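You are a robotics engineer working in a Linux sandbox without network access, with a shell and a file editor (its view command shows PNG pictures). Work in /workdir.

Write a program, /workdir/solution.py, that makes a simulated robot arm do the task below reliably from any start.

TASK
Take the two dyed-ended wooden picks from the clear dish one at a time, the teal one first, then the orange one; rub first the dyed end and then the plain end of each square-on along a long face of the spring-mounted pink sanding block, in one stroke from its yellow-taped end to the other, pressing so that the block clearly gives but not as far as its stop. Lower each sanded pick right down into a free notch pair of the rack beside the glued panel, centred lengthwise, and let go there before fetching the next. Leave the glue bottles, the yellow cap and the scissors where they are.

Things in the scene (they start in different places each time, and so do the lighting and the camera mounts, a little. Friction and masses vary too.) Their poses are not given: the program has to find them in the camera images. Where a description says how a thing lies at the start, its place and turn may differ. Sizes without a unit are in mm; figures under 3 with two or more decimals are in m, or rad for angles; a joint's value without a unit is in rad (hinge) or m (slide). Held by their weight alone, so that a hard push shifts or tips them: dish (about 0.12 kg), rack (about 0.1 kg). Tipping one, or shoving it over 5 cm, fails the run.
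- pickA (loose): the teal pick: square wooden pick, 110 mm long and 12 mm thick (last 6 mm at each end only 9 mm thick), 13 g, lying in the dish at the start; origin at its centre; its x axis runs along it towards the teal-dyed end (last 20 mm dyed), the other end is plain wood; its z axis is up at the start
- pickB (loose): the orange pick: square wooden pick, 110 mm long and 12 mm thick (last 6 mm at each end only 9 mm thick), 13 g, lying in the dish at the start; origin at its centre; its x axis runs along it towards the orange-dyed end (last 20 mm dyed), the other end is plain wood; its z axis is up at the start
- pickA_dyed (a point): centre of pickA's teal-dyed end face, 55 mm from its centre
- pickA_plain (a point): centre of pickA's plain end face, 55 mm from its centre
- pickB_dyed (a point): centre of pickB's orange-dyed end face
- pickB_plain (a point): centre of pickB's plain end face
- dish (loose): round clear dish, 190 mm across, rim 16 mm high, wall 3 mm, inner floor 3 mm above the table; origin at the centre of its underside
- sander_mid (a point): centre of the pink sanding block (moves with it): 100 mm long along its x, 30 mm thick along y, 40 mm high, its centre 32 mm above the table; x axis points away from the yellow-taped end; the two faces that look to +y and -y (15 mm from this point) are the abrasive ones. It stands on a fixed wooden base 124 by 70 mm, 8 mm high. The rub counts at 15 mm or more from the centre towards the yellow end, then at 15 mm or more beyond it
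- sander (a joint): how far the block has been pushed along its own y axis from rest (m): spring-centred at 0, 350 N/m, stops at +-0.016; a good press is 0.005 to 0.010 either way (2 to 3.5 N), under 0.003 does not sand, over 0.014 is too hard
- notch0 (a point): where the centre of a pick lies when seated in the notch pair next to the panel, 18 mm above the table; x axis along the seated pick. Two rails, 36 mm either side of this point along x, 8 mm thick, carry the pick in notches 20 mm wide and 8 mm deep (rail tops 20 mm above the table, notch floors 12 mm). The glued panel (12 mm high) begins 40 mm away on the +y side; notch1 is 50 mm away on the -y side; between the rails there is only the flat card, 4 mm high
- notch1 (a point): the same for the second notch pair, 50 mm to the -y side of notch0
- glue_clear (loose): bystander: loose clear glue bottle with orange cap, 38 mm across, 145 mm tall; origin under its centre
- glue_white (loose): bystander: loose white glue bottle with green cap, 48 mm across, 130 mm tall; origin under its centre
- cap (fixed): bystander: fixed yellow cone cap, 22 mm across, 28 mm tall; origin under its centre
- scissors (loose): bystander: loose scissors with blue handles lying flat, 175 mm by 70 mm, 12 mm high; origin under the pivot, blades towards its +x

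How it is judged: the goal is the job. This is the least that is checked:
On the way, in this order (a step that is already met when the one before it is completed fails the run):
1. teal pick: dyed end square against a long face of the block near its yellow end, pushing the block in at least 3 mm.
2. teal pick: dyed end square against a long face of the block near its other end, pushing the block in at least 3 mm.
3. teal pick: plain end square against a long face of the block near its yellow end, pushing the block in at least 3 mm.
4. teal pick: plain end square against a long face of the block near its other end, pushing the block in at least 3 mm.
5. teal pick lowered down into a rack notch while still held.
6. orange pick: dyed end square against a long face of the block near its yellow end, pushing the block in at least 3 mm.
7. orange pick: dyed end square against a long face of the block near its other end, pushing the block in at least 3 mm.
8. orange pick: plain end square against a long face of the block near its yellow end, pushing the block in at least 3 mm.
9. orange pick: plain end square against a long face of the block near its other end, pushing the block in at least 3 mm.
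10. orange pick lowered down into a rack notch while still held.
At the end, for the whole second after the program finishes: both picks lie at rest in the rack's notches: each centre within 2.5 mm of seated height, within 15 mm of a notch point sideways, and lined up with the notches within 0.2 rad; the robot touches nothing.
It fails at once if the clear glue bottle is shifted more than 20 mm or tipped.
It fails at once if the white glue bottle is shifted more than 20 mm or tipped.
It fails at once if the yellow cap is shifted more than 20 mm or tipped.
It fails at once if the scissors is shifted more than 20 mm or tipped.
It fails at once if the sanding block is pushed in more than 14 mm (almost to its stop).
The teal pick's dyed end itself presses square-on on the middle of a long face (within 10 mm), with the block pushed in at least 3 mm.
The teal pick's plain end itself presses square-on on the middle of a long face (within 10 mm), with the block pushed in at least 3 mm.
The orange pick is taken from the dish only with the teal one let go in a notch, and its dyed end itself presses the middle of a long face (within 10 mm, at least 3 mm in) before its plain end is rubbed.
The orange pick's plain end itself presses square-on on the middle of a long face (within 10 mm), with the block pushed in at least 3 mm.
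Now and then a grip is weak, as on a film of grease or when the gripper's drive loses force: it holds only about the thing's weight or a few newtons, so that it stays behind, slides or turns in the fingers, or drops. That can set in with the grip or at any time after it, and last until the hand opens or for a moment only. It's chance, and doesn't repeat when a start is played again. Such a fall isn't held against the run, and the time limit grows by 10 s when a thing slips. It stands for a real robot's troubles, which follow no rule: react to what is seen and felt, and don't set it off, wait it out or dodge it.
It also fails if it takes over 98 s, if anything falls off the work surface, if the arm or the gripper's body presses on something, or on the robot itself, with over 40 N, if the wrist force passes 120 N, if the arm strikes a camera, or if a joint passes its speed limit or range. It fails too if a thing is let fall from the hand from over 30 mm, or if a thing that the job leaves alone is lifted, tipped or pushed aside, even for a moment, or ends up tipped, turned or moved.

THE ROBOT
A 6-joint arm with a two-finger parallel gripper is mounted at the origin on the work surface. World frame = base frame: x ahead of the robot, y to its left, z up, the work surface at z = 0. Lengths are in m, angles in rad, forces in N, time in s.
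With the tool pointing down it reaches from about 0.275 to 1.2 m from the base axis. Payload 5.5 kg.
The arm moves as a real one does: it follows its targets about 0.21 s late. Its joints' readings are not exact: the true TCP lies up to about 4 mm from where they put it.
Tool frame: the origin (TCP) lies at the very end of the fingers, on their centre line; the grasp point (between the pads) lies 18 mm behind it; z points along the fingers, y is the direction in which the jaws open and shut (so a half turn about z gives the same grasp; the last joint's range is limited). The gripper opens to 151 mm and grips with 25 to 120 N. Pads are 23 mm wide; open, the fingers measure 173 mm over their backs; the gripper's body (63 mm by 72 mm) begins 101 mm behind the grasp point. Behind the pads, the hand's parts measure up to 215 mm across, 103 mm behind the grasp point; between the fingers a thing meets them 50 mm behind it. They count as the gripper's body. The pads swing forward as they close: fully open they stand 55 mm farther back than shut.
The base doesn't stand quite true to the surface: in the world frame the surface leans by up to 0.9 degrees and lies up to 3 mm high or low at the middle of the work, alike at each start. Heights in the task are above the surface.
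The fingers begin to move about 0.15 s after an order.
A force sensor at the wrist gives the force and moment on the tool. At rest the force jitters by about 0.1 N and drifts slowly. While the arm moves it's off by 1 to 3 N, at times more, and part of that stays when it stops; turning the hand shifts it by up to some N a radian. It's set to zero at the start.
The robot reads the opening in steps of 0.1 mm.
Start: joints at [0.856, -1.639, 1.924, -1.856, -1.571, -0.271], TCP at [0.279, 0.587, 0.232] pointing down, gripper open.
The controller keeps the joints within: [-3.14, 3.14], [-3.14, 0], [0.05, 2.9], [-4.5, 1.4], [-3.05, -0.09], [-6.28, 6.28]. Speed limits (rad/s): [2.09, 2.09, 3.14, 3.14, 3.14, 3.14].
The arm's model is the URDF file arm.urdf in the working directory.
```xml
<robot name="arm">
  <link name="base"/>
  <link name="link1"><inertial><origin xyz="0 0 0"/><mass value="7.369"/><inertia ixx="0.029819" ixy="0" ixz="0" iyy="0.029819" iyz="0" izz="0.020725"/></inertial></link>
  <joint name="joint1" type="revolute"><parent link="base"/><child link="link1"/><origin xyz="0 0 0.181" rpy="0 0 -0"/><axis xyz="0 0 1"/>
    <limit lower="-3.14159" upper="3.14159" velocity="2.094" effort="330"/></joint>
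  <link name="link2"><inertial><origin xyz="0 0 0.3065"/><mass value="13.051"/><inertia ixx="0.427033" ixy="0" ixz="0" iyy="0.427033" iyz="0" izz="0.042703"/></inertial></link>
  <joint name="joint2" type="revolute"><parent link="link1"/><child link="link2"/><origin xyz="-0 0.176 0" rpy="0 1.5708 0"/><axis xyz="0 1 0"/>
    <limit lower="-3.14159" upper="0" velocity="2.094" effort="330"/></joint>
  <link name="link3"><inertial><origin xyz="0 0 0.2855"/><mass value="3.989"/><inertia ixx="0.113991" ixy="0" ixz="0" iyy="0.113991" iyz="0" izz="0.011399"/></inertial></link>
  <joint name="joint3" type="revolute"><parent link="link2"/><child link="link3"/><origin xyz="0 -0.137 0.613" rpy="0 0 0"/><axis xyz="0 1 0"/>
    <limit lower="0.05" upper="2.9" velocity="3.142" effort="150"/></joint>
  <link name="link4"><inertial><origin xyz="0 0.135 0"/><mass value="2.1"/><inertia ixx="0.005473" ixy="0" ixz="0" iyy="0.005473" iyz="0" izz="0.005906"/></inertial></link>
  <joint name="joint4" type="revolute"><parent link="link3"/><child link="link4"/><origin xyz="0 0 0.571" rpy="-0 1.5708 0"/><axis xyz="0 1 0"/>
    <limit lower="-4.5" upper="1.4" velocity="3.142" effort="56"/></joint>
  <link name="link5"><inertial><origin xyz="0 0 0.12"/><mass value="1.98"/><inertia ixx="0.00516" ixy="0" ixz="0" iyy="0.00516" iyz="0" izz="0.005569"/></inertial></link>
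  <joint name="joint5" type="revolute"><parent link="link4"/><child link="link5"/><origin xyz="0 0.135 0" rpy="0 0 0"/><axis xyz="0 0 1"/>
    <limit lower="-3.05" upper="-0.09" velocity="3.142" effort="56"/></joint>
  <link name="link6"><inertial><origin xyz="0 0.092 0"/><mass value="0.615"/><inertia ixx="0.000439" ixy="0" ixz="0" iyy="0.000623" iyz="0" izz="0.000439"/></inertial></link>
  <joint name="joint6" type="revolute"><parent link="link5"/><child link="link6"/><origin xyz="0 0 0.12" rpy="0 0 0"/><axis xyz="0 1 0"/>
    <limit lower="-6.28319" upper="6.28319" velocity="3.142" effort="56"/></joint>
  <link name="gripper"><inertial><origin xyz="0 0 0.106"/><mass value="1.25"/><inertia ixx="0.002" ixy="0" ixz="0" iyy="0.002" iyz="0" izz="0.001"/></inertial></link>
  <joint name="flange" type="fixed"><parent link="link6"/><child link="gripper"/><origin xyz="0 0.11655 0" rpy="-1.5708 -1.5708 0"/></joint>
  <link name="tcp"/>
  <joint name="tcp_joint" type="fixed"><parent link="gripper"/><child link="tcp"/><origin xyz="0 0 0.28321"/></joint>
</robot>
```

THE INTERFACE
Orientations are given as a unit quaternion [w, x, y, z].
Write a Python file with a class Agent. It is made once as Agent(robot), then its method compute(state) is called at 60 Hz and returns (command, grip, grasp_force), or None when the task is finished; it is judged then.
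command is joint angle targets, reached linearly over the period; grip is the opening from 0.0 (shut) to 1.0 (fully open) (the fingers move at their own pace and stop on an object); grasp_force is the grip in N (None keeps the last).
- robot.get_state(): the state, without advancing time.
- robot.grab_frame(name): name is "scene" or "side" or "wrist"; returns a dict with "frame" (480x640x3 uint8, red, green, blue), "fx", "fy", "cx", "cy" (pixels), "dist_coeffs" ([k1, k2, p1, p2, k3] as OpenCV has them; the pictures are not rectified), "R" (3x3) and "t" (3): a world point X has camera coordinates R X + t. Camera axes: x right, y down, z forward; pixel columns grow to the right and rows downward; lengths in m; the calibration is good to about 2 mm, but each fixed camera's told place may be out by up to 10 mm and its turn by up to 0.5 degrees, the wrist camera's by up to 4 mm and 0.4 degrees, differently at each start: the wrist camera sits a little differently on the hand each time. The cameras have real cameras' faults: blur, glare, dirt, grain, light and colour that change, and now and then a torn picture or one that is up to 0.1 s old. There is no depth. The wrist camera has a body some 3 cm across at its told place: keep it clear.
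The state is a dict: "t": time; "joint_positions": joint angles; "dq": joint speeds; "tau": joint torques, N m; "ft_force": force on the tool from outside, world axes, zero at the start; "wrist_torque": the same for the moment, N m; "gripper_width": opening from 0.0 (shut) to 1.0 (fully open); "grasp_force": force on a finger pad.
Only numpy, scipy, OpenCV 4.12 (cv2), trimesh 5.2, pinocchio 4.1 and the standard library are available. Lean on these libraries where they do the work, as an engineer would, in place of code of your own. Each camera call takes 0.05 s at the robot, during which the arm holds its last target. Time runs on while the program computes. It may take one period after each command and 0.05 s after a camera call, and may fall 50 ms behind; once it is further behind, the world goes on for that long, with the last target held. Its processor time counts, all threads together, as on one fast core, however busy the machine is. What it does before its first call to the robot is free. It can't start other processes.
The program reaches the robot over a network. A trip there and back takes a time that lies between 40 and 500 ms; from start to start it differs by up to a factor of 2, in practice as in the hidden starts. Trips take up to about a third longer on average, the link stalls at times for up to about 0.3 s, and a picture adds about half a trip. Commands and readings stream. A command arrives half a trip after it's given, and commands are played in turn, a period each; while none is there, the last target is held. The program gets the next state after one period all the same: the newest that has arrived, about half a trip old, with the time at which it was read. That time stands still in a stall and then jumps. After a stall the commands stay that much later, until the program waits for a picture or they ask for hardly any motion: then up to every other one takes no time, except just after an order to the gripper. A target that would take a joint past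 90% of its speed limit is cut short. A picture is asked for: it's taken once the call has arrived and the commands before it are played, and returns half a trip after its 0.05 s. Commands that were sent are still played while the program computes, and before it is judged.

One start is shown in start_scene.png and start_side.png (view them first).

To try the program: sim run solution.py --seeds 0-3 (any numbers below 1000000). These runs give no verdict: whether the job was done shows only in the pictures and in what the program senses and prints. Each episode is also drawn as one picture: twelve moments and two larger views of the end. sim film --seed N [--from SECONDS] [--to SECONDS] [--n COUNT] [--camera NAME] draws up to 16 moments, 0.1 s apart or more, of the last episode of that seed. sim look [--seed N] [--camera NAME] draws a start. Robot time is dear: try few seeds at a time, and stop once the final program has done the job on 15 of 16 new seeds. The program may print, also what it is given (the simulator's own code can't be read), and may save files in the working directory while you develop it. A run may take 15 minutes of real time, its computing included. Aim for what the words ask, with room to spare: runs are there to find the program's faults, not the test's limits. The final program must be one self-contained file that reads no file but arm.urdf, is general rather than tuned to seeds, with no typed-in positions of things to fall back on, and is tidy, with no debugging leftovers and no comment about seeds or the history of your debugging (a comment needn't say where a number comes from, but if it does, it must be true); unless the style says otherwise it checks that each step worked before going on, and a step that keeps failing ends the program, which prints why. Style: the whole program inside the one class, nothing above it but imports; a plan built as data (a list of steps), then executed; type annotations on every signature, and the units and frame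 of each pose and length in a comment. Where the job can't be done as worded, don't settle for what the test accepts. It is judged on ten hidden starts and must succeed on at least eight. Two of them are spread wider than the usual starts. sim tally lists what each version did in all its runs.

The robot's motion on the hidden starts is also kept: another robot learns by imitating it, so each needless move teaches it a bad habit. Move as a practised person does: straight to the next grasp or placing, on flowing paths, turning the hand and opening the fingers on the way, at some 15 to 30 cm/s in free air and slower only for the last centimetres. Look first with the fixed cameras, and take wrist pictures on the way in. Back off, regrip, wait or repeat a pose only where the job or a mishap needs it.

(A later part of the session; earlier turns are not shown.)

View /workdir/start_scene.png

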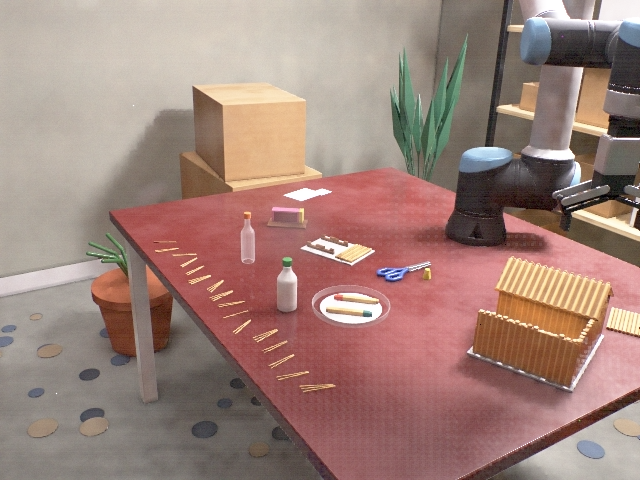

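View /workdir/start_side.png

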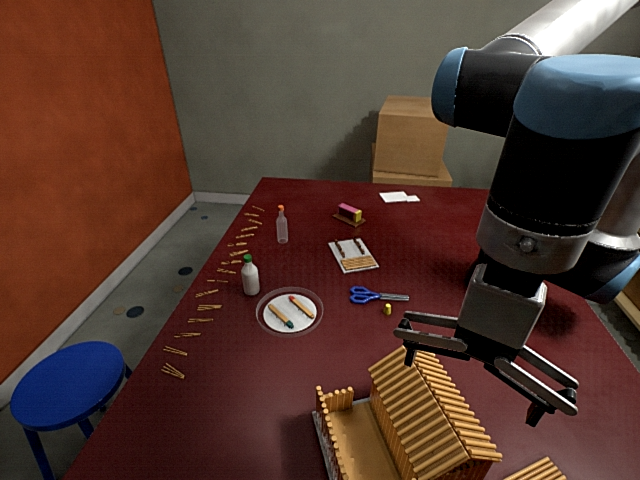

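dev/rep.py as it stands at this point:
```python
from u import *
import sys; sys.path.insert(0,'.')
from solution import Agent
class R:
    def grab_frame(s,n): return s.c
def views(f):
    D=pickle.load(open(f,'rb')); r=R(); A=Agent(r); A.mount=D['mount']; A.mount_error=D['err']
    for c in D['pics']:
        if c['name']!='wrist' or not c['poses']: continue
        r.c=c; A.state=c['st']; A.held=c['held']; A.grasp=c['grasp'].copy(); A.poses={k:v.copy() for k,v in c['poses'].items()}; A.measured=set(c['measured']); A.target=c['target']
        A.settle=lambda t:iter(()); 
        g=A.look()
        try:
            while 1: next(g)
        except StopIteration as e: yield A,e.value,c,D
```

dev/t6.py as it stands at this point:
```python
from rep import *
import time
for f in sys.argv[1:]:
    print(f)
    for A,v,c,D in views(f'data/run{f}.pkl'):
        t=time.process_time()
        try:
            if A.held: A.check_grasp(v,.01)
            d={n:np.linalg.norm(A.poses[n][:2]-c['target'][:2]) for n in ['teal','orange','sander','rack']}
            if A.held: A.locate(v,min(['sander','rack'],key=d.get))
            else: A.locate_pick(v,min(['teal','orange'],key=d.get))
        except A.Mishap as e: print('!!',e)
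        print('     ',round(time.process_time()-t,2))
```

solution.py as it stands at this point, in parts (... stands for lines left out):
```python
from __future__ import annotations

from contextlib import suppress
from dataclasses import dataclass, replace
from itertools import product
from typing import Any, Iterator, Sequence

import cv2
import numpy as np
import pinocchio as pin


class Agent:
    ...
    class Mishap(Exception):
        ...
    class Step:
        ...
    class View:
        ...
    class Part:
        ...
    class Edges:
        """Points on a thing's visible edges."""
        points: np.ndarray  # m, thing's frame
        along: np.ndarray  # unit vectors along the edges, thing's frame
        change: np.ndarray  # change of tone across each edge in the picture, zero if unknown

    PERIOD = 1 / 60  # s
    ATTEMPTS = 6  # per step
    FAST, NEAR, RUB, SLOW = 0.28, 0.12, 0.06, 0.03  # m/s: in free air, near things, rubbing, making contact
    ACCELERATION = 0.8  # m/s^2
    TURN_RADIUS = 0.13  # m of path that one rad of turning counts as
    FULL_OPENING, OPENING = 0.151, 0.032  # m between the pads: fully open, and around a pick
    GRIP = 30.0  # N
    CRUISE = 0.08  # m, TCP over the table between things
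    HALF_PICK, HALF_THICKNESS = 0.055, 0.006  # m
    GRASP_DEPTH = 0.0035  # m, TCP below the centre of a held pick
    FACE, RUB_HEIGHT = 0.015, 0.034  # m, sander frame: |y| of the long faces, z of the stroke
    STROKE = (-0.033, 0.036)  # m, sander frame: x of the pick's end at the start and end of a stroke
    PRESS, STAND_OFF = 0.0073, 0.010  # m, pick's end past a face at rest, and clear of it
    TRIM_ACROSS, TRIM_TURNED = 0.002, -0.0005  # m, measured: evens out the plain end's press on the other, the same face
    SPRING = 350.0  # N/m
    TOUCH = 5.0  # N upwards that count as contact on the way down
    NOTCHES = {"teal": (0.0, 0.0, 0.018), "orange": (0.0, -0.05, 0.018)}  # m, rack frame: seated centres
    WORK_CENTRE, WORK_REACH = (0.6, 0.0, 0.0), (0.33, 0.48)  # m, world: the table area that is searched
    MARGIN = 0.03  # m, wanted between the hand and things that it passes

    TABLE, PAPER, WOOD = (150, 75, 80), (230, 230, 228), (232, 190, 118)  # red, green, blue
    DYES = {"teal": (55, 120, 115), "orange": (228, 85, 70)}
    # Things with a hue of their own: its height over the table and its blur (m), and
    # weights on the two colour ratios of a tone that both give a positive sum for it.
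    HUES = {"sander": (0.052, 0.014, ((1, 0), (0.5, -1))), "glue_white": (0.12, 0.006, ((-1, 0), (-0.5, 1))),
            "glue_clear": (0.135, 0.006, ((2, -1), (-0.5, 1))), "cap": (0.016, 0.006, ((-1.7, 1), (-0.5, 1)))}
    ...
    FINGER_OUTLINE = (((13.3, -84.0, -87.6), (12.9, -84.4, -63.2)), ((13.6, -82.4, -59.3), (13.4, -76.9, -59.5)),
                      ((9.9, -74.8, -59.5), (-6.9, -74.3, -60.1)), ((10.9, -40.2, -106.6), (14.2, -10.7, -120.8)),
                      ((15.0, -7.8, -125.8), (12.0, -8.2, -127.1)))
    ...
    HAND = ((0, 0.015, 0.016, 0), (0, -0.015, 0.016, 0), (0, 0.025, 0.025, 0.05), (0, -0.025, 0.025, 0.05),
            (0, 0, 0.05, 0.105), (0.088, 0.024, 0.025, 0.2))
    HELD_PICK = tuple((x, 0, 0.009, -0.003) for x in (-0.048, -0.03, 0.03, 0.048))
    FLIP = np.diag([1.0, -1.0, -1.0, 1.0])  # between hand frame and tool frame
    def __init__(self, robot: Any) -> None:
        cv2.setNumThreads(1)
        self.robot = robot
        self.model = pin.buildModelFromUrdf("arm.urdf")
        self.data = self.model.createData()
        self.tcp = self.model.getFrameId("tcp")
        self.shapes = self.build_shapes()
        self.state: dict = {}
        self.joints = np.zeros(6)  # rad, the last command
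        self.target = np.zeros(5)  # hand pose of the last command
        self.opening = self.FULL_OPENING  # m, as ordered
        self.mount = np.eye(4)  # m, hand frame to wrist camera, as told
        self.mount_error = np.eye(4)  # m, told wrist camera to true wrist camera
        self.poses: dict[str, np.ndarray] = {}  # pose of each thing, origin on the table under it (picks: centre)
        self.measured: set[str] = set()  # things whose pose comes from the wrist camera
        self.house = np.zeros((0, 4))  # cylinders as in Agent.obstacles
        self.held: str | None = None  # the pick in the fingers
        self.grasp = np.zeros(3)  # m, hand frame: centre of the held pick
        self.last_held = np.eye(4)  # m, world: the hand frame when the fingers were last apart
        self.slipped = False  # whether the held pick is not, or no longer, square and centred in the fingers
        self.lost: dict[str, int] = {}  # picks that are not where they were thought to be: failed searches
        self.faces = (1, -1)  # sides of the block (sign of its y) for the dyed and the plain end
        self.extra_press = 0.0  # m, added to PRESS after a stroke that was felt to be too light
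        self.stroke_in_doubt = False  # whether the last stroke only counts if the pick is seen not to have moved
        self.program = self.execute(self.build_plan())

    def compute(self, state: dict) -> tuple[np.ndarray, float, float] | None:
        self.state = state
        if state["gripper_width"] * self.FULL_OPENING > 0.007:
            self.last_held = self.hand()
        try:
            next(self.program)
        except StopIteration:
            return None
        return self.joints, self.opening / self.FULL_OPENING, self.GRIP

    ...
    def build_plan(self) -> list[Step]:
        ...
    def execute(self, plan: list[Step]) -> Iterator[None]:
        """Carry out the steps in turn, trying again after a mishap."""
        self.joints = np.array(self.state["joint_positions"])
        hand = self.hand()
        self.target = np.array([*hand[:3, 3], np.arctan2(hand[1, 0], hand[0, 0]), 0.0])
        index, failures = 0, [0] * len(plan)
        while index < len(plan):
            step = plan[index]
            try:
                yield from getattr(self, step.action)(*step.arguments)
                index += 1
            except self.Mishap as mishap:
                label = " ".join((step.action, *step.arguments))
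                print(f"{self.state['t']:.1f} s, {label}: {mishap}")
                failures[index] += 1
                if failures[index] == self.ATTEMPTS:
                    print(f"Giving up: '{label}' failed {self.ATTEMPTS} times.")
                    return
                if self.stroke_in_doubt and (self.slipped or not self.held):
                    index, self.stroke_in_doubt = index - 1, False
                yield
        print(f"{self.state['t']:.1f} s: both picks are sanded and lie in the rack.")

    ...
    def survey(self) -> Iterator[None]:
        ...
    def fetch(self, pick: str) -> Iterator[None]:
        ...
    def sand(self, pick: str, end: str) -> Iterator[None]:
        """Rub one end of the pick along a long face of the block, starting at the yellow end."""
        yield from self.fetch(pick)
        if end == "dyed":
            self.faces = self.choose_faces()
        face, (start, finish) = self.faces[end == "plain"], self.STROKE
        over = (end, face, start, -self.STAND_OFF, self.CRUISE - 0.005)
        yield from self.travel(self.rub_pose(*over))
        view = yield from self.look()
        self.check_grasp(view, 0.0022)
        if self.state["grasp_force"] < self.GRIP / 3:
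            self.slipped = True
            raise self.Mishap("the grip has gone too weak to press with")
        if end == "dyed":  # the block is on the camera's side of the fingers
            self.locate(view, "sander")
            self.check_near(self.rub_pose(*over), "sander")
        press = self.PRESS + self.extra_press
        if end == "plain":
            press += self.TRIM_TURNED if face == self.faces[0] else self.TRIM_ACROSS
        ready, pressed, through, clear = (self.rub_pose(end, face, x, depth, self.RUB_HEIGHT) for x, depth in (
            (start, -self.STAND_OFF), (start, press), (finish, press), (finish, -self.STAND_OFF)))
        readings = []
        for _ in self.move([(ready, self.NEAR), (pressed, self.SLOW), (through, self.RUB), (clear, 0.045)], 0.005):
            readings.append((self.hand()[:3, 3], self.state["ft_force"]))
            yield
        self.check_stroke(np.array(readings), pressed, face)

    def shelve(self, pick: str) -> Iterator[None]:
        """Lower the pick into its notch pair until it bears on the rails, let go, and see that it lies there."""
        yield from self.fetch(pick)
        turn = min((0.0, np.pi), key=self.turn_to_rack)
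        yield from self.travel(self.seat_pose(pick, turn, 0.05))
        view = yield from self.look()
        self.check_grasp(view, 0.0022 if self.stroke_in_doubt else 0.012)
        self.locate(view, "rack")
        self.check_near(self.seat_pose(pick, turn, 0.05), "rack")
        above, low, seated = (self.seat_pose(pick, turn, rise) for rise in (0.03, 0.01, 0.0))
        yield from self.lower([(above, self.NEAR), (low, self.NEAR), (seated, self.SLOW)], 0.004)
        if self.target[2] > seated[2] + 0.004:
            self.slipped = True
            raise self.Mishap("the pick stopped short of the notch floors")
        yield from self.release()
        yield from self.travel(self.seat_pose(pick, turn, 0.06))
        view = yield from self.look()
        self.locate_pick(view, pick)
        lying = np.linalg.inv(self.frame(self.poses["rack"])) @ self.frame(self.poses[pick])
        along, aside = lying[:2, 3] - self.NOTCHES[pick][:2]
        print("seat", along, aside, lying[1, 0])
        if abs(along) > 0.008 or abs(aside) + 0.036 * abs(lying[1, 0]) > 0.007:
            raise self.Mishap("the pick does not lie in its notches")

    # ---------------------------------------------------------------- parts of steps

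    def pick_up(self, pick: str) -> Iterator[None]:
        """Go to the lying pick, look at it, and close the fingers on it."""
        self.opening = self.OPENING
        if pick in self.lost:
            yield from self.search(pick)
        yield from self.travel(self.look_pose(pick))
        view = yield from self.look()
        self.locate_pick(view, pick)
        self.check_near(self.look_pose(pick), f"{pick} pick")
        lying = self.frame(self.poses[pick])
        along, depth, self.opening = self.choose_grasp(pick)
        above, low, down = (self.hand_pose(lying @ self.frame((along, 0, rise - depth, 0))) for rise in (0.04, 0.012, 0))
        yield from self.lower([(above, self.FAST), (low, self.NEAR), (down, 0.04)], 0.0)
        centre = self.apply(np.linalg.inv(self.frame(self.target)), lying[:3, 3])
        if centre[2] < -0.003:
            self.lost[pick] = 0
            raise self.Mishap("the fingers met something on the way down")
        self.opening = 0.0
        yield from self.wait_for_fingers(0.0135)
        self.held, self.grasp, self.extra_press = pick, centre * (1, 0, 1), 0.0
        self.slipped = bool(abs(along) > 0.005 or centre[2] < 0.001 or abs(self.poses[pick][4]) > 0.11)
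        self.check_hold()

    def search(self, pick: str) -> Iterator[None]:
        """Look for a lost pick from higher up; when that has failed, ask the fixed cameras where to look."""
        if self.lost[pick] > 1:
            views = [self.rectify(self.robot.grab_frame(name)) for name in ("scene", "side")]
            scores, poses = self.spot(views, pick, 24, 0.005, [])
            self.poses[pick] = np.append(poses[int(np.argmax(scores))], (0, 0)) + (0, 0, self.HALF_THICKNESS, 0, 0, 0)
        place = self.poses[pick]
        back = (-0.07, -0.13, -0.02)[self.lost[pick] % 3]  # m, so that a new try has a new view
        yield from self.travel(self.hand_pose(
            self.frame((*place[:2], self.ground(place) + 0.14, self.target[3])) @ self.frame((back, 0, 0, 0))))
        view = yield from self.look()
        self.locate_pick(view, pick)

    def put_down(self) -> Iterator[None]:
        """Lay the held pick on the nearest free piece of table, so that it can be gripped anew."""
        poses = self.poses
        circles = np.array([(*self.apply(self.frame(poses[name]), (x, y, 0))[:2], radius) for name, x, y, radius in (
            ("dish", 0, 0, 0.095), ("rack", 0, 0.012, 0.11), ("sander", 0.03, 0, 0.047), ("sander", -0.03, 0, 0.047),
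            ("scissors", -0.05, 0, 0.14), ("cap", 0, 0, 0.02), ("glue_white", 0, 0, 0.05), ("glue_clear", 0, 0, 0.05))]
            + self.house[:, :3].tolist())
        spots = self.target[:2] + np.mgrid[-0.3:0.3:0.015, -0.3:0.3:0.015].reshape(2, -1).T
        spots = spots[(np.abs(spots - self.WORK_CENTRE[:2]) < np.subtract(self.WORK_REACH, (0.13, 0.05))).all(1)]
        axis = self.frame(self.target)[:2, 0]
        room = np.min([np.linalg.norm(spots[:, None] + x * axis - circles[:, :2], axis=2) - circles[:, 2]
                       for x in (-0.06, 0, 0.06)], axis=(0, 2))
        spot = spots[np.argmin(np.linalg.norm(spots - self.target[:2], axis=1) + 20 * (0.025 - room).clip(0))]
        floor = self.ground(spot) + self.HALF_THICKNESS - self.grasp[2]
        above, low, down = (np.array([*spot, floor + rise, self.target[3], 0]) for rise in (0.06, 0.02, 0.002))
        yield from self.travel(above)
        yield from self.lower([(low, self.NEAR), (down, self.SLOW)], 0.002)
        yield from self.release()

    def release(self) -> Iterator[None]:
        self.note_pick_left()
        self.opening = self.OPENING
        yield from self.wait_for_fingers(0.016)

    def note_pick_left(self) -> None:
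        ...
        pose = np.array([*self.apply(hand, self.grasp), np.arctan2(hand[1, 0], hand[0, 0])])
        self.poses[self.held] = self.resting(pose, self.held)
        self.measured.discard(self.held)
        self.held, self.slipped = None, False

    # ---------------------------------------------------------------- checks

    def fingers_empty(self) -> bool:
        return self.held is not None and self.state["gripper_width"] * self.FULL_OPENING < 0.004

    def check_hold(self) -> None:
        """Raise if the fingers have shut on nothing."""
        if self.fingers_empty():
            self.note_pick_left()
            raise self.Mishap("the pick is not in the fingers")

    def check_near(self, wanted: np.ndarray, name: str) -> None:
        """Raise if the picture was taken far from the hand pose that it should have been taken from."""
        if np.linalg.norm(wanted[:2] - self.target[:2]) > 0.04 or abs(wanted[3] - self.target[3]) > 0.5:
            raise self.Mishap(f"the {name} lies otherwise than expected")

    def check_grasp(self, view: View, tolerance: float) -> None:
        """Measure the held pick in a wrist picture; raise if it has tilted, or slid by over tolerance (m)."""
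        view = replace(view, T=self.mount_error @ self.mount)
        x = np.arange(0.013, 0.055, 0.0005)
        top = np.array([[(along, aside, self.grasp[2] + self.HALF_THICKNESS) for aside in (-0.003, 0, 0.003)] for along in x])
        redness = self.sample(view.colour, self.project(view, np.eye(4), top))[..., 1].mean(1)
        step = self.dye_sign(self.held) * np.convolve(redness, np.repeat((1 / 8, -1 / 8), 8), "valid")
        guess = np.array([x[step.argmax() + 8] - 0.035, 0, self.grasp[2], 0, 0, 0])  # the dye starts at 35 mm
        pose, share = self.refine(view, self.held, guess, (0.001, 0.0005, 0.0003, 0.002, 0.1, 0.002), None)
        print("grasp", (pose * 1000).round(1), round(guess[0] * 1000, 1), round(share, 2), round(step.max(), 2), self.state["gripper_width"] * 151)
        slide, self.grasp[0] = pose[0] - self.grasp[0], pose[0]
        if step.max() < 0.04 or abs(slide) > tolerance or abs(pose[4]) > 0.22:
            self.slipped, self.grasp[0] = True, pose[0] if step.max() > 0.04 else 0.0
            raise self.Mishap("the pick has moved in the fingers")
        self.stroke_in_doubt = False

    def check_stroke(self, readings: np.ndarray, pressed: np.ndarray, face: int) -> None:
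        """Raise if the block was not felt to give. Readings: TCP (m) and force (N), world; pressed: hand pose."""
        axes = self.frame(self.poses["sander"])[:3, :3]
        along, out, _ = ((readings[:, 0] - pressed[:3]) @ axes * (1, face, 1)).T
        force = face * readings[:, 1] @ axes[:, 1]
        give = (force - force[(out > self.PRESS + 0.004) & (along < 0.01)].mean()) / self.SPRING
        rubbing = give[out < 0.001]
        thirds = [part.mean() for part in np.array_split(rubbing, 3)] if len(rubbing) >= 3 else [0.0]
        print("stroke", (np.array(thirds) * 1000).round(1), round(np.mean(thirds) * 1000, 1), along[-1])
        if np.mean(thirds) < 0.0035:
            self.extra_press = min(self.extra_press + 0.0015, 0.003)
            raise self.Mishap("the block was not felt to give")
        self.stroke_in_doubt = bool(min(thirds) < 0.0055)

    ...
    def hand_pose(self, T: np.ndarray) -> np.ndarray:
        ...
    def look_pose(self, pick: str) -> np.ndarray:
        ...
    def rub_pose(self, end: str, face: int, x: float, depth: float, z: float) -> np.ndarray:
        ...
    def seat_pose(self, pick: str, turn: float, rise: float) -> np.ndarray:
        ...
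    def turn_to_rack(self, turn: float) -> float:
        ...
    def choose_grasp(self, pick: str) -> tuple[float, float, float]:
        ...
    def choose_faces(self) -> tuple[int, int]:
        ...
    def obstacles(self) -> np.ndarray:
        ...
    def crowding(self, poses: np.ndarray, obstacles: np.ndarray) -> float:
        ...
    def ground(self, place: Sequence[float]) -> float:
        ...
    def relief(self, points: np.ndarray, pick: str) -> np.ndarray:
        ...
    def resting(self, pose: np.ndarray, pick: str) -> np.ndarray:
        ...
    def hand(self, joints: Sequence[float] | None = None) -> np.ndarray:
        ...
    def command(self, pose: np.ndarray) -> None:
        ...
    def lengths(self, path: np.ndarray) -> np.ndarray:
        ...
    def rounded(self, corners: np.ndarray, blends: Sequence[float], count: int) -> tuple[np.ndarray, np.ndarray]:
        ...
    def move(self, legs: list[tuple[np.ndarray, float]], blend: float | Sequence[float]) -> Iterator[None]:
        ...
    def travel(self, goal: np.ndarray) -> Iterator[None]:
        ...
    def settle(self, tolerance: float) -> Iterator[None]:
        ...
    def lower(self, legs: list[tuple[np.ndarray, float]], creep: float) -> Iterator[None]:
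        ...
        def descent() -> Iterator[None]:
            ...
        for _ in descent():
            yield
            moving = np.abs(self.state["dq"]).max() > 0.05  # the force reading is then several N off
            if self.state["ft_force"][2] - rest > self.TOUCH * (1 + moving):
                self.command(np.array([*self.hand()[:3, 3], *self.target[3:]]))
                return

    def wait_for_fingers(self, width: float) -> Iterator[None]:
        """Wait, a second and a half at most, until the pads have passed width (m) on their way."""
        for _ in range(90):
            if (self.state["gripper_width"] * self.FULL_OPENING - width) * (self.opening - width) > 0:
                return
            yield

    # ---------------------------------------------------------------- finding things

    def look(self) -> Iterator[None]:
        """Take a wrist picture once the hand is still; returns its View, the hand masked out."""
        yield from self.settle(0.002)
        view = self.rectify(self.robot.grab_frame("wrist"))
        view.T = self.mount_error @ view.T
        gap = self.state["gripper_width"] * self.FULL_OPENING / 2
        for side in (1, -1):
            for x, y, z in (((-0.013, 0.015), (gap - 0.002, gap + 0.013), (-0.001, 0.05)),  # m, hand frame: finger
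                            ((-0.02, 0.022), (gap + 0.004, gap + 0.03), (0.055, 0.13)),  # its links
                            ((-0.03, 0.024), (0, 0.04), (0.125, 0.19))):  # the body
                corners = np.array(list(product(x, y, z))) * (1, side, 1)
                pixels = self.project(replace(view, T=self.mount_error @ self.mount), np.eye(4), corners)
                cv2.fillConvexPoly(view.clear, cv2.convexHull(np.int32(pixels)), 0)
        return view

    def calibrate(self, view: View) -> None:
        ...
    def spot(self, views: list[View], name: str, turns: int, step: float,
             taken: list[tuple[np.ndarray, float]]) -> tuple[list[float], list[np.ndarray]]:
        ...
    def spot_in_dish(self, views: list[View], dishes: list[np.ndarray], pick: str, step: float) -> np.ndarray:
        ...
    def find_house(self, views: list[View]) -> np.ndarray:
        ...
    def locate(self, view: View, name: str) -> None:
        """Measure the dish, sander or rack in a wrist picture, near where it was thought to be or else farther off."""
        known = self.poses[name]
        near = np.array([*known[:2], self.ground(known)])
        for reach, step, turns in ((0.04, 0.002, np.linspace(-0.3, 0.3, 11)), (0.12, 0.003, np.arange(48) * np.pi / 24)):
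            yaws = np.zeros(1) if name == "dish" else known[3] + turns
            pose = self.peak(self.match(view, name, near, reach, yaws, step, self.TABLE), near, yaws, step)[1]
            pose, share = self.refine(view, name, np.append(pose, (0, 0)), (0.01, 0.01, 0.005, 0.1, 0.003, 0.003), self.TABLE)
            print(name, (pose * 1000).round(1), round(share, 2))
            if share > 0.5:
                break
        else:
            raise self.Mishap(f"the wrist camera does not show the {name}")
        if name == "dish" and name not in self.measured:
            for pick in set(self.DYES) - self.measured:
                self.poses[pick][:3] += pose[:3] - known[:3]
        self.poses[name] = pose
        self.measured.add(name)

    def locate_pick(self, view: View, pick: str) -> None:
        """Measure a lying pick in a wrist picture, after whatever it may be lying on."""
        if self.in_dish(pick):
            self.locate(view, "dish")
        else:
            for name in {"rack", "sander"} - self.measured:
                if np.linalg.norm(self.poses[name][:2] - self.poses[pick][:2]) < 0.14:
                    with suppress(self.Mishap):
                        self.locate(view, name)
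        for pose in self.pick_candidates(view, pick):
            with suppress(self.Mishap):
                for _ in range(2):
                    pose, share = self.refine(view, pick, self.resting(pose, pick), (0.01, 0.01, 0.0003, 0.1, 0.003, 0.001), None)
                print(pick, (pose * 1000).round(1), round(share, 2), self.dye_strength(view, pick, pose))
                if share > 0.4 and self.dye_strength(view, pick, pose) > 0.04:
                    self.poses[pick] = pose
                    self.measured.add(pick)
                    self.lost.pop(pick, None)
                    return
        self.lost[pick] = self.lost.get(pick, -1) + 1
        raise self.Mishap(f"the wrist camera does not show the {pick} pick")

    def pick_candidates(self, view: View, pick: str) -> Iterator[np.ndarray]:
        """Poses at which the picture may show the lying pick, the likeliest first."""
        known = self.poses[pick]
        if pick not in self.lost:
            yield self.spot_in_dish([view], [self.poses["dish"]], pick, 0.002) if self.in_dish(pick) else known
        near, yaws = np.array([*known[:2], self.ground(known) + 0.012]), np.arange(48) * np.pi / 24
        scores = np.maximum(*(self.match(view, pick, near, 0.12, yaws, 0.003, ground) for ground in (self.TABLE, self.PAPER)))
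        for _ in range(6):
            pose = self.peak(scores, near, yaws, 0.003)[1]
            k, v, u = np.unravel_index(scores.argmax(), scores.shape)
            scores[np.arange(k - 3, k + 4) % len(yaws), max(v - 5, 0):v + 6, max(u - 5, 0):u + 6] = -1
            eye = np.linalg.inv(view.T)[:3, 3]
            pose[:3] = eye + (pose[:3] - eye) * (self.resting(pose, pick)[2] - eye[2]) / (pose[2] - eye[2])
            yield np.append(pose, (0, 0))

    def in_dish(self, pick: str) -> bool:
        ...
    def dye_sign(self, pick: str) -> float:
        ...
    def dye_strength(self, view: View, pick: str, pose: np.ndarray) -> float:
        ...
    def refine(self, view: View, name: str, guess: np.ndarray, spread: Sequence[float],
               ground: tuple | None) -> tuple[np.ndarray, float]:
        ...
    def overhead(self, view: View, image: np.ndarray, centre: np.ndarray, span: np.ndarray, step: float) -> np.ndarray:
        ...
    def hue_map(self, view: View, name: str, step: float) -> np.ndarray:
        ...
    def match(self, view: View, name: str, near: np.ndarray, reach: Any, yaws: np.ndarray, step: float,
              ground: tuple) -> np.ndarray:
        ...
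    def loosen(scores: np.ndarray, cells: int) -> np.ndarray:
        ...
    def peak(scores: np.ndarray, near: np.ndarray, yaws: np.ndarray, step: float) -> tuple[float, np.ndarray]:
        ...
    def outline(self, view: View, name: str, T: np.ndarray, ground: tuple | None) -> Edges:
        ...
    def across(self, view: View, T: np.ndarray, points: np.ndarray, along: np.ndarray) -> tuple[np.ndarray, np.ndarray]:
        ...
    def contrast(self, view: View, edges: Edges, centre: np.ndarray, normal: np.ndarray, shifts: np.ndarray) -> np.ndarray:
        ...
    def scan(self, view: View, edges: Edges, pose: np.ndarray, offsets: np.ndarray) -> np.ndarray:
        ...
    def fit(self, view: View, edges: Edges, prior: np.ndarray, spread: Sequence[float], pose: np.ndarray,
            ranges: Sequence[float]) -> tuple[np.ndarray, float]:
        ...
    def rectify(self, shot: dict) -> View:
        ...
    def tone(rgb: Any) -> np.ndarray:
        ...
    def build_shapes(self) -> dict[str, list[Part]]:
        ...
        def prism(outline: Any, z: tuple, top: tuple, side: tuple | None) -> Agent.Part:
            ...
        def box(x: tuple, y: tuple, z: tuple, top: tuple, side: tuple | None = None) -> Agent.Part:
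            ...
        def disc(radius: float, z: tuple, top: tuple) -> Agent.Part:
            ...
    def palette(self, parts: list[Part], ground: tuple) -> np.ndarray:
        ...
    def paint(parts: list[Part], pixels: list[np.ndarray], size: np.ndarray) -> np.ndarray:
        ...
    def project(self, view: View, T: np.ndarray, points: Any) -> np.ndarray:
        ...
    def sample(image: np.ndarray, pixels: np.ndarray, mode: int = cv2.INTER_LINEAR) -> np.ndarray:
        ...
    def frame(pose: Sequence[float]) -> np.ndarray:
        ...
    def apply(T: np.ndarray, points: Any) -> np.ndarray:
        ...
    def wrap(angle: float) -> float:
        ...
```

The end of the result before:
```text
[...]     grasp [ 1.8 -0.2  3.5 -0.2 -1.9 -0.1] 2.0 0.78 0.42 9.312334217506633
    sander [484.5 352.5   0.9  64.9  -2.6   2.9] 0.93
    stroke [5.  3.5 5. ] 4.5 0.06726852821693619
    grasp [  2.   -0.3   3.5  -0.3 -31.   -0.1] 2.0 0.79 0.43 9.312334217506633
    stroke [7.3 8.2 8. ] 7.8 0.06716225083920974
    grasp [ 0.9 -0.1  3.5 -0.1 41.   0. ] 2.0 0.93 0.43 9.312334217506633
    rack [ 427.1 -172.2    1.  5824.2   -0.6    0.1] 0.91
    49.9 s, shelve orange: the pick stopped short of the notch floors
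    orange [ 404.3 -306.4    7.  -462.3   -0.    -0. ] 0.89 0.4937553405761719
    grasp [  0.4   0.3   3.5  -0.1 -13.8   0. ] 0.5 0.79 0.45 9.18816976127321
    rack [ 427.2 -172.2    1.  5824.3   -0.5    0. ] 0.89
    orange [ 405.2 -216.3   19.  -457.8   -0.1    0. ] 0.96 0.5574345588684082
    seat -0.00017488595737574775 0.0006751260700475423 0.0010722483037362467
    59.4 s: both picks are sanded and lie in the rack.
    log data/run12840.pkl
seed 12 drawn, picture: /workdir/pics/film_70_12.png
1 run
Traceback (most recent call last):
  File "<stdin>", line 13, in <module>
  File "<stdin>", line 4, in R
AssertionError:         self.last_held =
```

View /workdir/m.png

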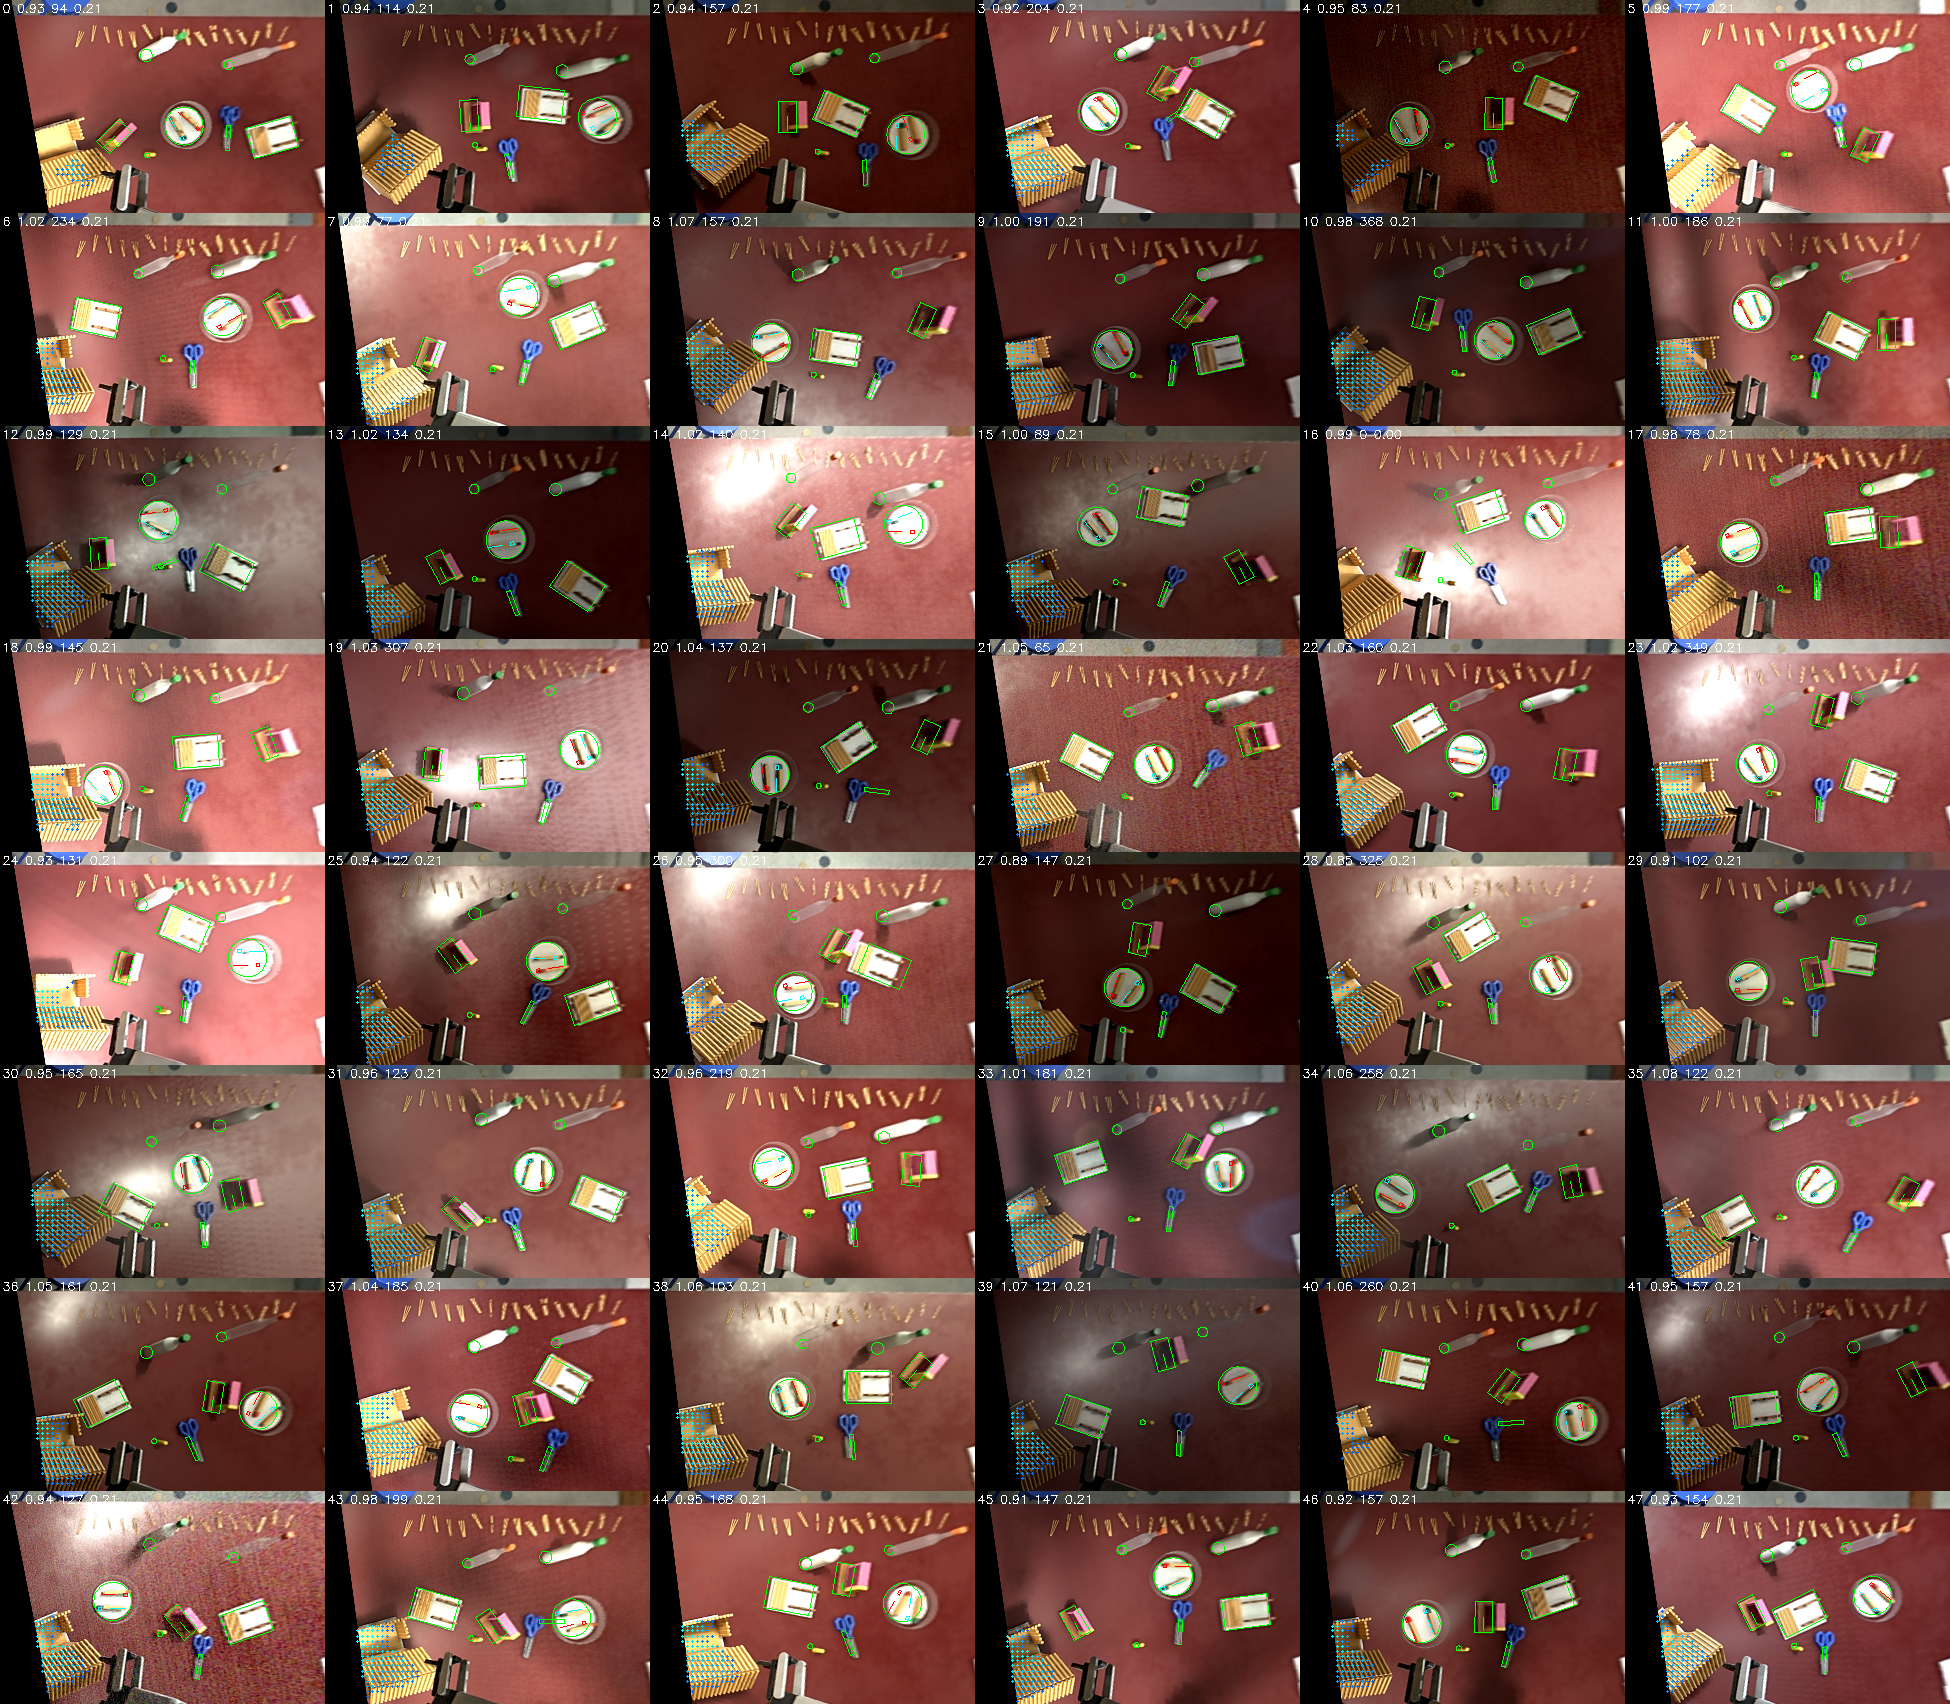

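```bash
cd /workdir; python - <<'E'
s=open('solution.py').read()
def R(a,b):
    global s
    assert s.count(a)==1,a
    s=s.replace(a,b)
def SEC(a,b,new):
    global s
    i=s.index(a); j=s.index(b,i); s=s[:i]+new+s[j:]
R("ATTEMPTS = 6","ATTEMPTS = 8")
R("    FAST, NEAR, RUB, SLOW = 0.28, 0.12, 0.06, 0.03  # m/s: in free air, near things, rubbing, making contact\n",
  "    FAST, NEAR, RUB = 0.28, 0.15, 0.06  # m/s: in free air, near things, along the block\n    SLOW, GENTLE = 0.035, 0.012  # m/s: over the last centimetre, and where a hard contact may come early\n")
R("(0.6, 0.0, 0.0), (0.33, 0.48)","(0.6, -0.02, 0.0), (0.33, 0.52)")
R("        self.last_held = np","        self.grasp_width = 0.0  # m between the pads just after they closed on it\n        self.grip_failed = False  # whether the pads have since been felt to lose force or to shift\n        self.last_held = np")
R("""        if state["gripper_width"] * self.FULL_OPENING > 0.007:
            self.last_held = self.hand()
""","""        self.feel_grip()
""")
SEC("        self.check_grasp(view, 0.0022)\n","        if end == \"dyed\":  # the block","        self.check_grasp(view, pressing=True)\n")
SEC("        self.check_grasp(view, 0.0022 if","    # ---------------------------------------------------------------- parts of steps",'''        self.check_grasp(view, pressing=False)
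        self.locate(view, "rack")
        self.check_near(self.seat_pose(pick, turn, 0.05), "rack")
        above, low, seated = (self.seat_pose(pick, turn, rise) for rise in (0.03, 0.009, 0.0))
        last_speed = self.GENTLE * (0.7 if self.grip_failed else 1.5)
        yield from self.lower([(above, self.NEAR), (low, self.NEAR), (seated, last_speed)], 0.004)
        short = self.target[2] - seated[2]
        yield from self.release()
        if short > 0.003:
            raise self.Mishap("the pick met the rack too early to be sure that it went right down")
        yield from self.travel(self.seat_pose(pick, turn, 0.06))
        for _ in range(2):
            view = yield from self.look()
            if self.measure_pick(view, pick, [self.poses[pick]]):
                break
        else:
            raise self.Mishap("the pick is not where it was let go")
        lying = np.linalg.inv(self.frame(self.poses["rack"])) @ self.frame(self.poses[pick])
        along, aside = lying[:2, 3] - self.NOTCHES[pick][:2]
        if abs(along) > 0.008 or abs(aside) + 0.036 * abs(lying[1, 0]) > 0.007:
            raise self.Mishap("the pick does not lie in its notches")
        self.report(f"{pick} pick seated, {along * 1000:+.1f} mm along and {aside * 1000:+.1f} mm across its notches")

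''')
SEC("        lying = self.frame(self.poses[pick])\n        along, depth","    def search(",'''        for other in set(self.DYES) - self.measured:
            self.measure_pick(view, other, islice(self.pick_candidates(view, other), 1))
        lying = self.frame(self.poses[pick])
        along, depth, opening = self.choose_grasp(pick)
        self.opening = opening
        above, low, down = (self.hand_pose(lying @ self.frame((along, 0, rise - depth, 0))) for rise in (0.04, 0.012, 0))
        last_speed = self.SLOW if self.in_dish(pick) else self.GENTLE
        yield from self.lower([(above, self.FAST), (low, self.NEAR), (down, last_speed)], 0.0)
        centre = self.apply(np.linalg.inv(self.frame(self.target)), lying[:3, 3])
        if centre[2] < -0.003:
            self.lost[pick] = 0
            raise self.Mishap("the fingers met something on the way down")
        yield from self.set_fingers(0.0, 0.0135, 0.06)
        if self.grip_weak():
            self.report("the grip is weak: closing the fingers anew")
            yield from self.set_fingers(opening, 0.018, 0.06)
            yield from self.set_fingers(0.0, 0.0135, 0.06)
        self.held, self.grasp, self.grasp_width = pick, centre * (1, 0, 1), self.width()
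        self.grip_failed, self.extra_press = False, 0.0
        self.slipped = bool(abs(along) > 0.005 or centre[2] < 0.001 or abs(self.poses[pick][4]) > 0.11)
        self.check_hold()

''')
R("for rise in (0.06, 0.02, 0.002))","for rise in (0.06, 0.011, 0.001))")
R("(down, self.SLOW)], 0.002)","(down, self.GENTLE)], 0.0)")
R("""        self.opening = self.OPENING
        yield from self.wait_for_fingers(0.016)""","""        yield from self.set_fingers(self.OPENING, 0.016, 0.0)""")
SEC("    def fingers_empty","    def check_hold",'''    def width(self) -> float:
        """The gap between the pads (m) as last read."""
        return self.state["gripper_width"] * self.FULL_OPENING

    def fingers_empty(self) -> bool:
        return self.held is not None and self.width() < 0.004

    def grip_weak(self) -> bool:
        return self.state["grasp_force"] < self.GRIP / 3

    def feel_grip(self) -> None:
        """Keep track of the grip at every reading. The pads sink in deeper when the pick slides to their tips."""
        if self.width() > 0.007:
            self.last_held = self.hand()
        if self.held and (self.grip_weak() or abs(self.width() - self.grasp_width) > 0.0006):
            self.grip_failed = True

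''')
SEC("    def check_grasp","    def check_stroke",'''    def check_grasp(self, view: View, pressing: bool) -> None:
        """Measure the held pick in a wrist picture; raise if the grip is unfit to press, or else to place, with."""
        view = replace(view, T=self.mount_error @ self.mount)
        x = np.arange(0.013, 0.055, 0.0005)  # m, hand frame
        top = [[(along, aside, self.grasp[2] + self.HALF_THICKNESS) for aside in (-0.003, 0, 0.003)] for along in x]
        redness = self.sample(view.colour, self.project(view, np.eye(4), top))[..., 1].mean(1)
        step = self.dye_sign(self.held) * np.convolve(redness, np.repeat((1 / 8, -1 / 8), 8), "valid")
        guess = np.array([x[step.argmax() + 8] - 0.035, 0, self.grasp[2], 0, 0, 0])  # the dye starts at x = 35 mm
        pose = self.refine(view, self.held, guess, (0.001, 0.0005, 0.0003, 0.002, 0.1, 0.002), None)[0]
        seen, strict = step.max() > self.LEAST_DYE, self.stroke_in_doubt or self.extra_press > 0
        tolerance = 0.002 if strict else 0.004 if pressing else 0.012  # m along the pick
        moved = not seen or abs(pose[0] - self.grasp[0]) > tolerance or abs(pose[4]) > 0.13
        self.grasp[0] = pose[0] if seen else 0.0
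        if not moved:
            self.stroke_in_doubt = False
        if moved or (pressing and self.grip_failed):
            self.slipped = True
            raise self.Mishap("the pick has moved in the fingers" if moved else "the grip has given way")

''')
R("""        print("stroke", (np.array(thirds) * 1000).round(1), round(np.mean(thirds) * 1000, 1), along[-1])
""","""        self.report(f"{self.held} pick rubbed, the block felt to give {np.mean(thirds) * 1000:.1f} mm")
""")
R("        self.stroke_in_doubt = bool(min(thirds) < 0.0055)","        self.stroke_in_doubt, self.extra_press = bool(min(thirds) < 0.0055 or self.grip_failed), 0.0")
R("    TOUCH = 5.0","    LEAST_DYE = 0.04  # change in a tone's red to green ratio that counts as the start of the dye\n    TOUCH = 5.0")
SEC("    def wait_for_fingers","    # ---------------------------------------------------------------- finding",'''    def set_fingers(self, opening: float, passing: float, dwell: float) -> Iterator[None]:
        """Order an opening (m); wait, 1.5 s at most, until the pads pass a width (m), and dwell s more."""
        self.opening = opening
        until = self.state["t"] + 1.5
        while self.state["t"] < until:
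            yield
            if (self.width() - passing) * (opening - passing) > 0:
                until = min(until, self.state["t"] + dwell)

''')
R("def look(self) -> Iterator[None]:","def look(self) -> Generator[None, None, View]:")
R("Any, Iterator,","Any, Generator, Iterable, Iterator,")
R("import product","import islice, product")
R("""gap = self.state["gripper_width"] * self.FULL_OPENING / 2""","gap = self.width() / 2")
R("""            print(name, (pose * 1000).round(1), round(share, 2))\n""","")
SEC("        for pose in self.pick_candidates(view, pick):","    def pick_candidates",'''        if not self.measure_pick(view, pick, self.pick_candidates(view, pick)):
            self.lost[pick] = self.lost.get(pick, -1) + 1
            raise self.Mishap(f"the wrist camera does not show the {pick} pick")

    def measure_pick(self, view: View, pick: str, candidates: Iterable[np.ndarray]) -> bool:
        """Take the first candidate pose at which both the pick's edges and its own dye show; False if none does."""
        spread = (0.01, 0.01, 0.0003, 0.1, 0.003, 0.001)
        for pose in candidates:
            with suppress(self.Mishap):
                for _ in range(2):
                    pose, share = self.refine(view, pick, self.resting(pose, pick), spread, None)
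                if share > 0.45 and self.dye_strength(view, pick, pose) > self.LEAST_DYE:
                    self.poses[pick] = pose
                    self.measured.add(pick)
                    self.lost.pop(pick, None)
                    return True
        return False

''')
R("""print(f"{self.state['t']:.1f} s, {label}: {mishap}")""","""self.report(f"{label}: {mishap}")""")
R("""print(f"Giving up: '{label}' failed {self.ATTEMPTS} times.")""","""self.report(f"giving up, since '{label}' has failed {self.ATTEMPTS} times")""")
R("""        print(f"{self.state['t']:.1f} s: both picks are sanded and lie in the rack.")
""","""        self.report("both picks are sanded and lie in the rack")

    def report(self, text: str) -> None:
        print(f"{self.state['t']:5.1f} s: {text}")
""")
open('solution.py','w').write(s)
s=open('dev/logtail.py').read()
s+='''
    def refine(s,view,name,*a):
        r=super().refine(view,name,*a); s.lastfit=r; return r
    def check_grasp(s,view,pressing):
        try: super().check_grasp(view,pressing)
        finally: s.note(f'g[{s.lastfit[0][0]*1000:.1f} p{s.lastfit[0][4]:.2f} w{s.width()*1000:.1f}/{s.grasp_width*1000:.1f}{" F" if s.grip_failed else ""}]')
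    def locate(s,view,name):
        super().locate(view,name); s.note(f'{name[0]}{s.lastfit[1]:.2f}')
    def measure_pick(s,view,pick,c):
        r=super().measure_pick(view,pick,c); s.note(f'{pick[0].upper()}{s.lastfit[1]:.2f}'+('' if r else '!')); return r
    def choose_faces(s):
        f=super().choose_faces(); s.note('TURN' if f[0]==f[1] else 'hop'); return f
    notes=''
    def note(s,t): s.notes+=' '+t
    def report(s,t): super().report(t+'   |'+s.notes); s.notes=''
'''
open('dev/logtail.py','w').write(s)
E
cat > dev/t9.py <<'E'
from rep import *
for f in sys.argv[1:]:
    o=[]
    for A,v,c,D in views(f'data/run{f}.pkl'):
        if not A.held: continue
        v.T=A.mount_error@A.mount
        r=[]
        for y0,sy in((0,.0005),(.0004,.00003)):
            p,q=A.refine(v,A.held,np.array([A.grasp[0],y0,A.grasp[2],0,0,0]),(.003,sy,.0003,.002,.2,.002),None); r.append(p[4])
        o.append('%.2f/%.2f'%tuple(r))
    print(f,*o)
E
python dev/t9.py 12840 20412 20413 20414 20415 4898 4899 8901 10709 12048
```

```text
12840 -0.17/-0.17 -0.16/-0.16 -0.16/-0.15 -0.03/0.01 0.00/0.10 -0.03/0.09 0.05/0.07 -0.05/-0.02
20412 -0.02/-0.04 -0.03/-0.05 -0.04/-0.04 0.00/-0.04 -0.16/-0.06 -0.05/-0.05
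20413 -0.01/-0.02 -0.01/-0.03 -0.04/-0.09 -0.00/-0.06 -0.06/-0.13 -0.02/-0.08
20414 -0.02/-0.00 -0.02/-0.00 -0.09/-0.05 0.03/-0.11 -0.13/-0.15 0.00/-0.12
20415 -0.02/-0.04 -0.02/-0.04 -0.07/-0.05 -0.03/-0.03 -0.02/-0.01 -0.01/-0.01
4898 0.01/0.03 -0.03/-0.02 -0.03/-0.03 -0.09/0.01 -0.12/-0.01 -0.17/0.02 0.02/0.01
4899 -0.03/-0.04 -0.06/-0.05 -0.03/-0.04 0.02/0.02 -0.10/-0.04 -0.09/-0.03 -0.01/-0.01
8901 -0.00/-0.00 -0.03/-0.02 -0.06/-0.03 0.02/0.01 -0.14/-0.11 -0.15/-0.07 -0.10/-0.02
10709 0.00/-0.01 0.02/0.04 0.02/0.03 0.00/-0.00 -0.02/-0.02 -0.00/-0.02 -0.03/-0.04 -0.02/-0.02
12048 0.07/0.06 0.03/-0.03 0.13/0.11 -0.04/0.07 0.04/0.04 0.00/-0.01
```

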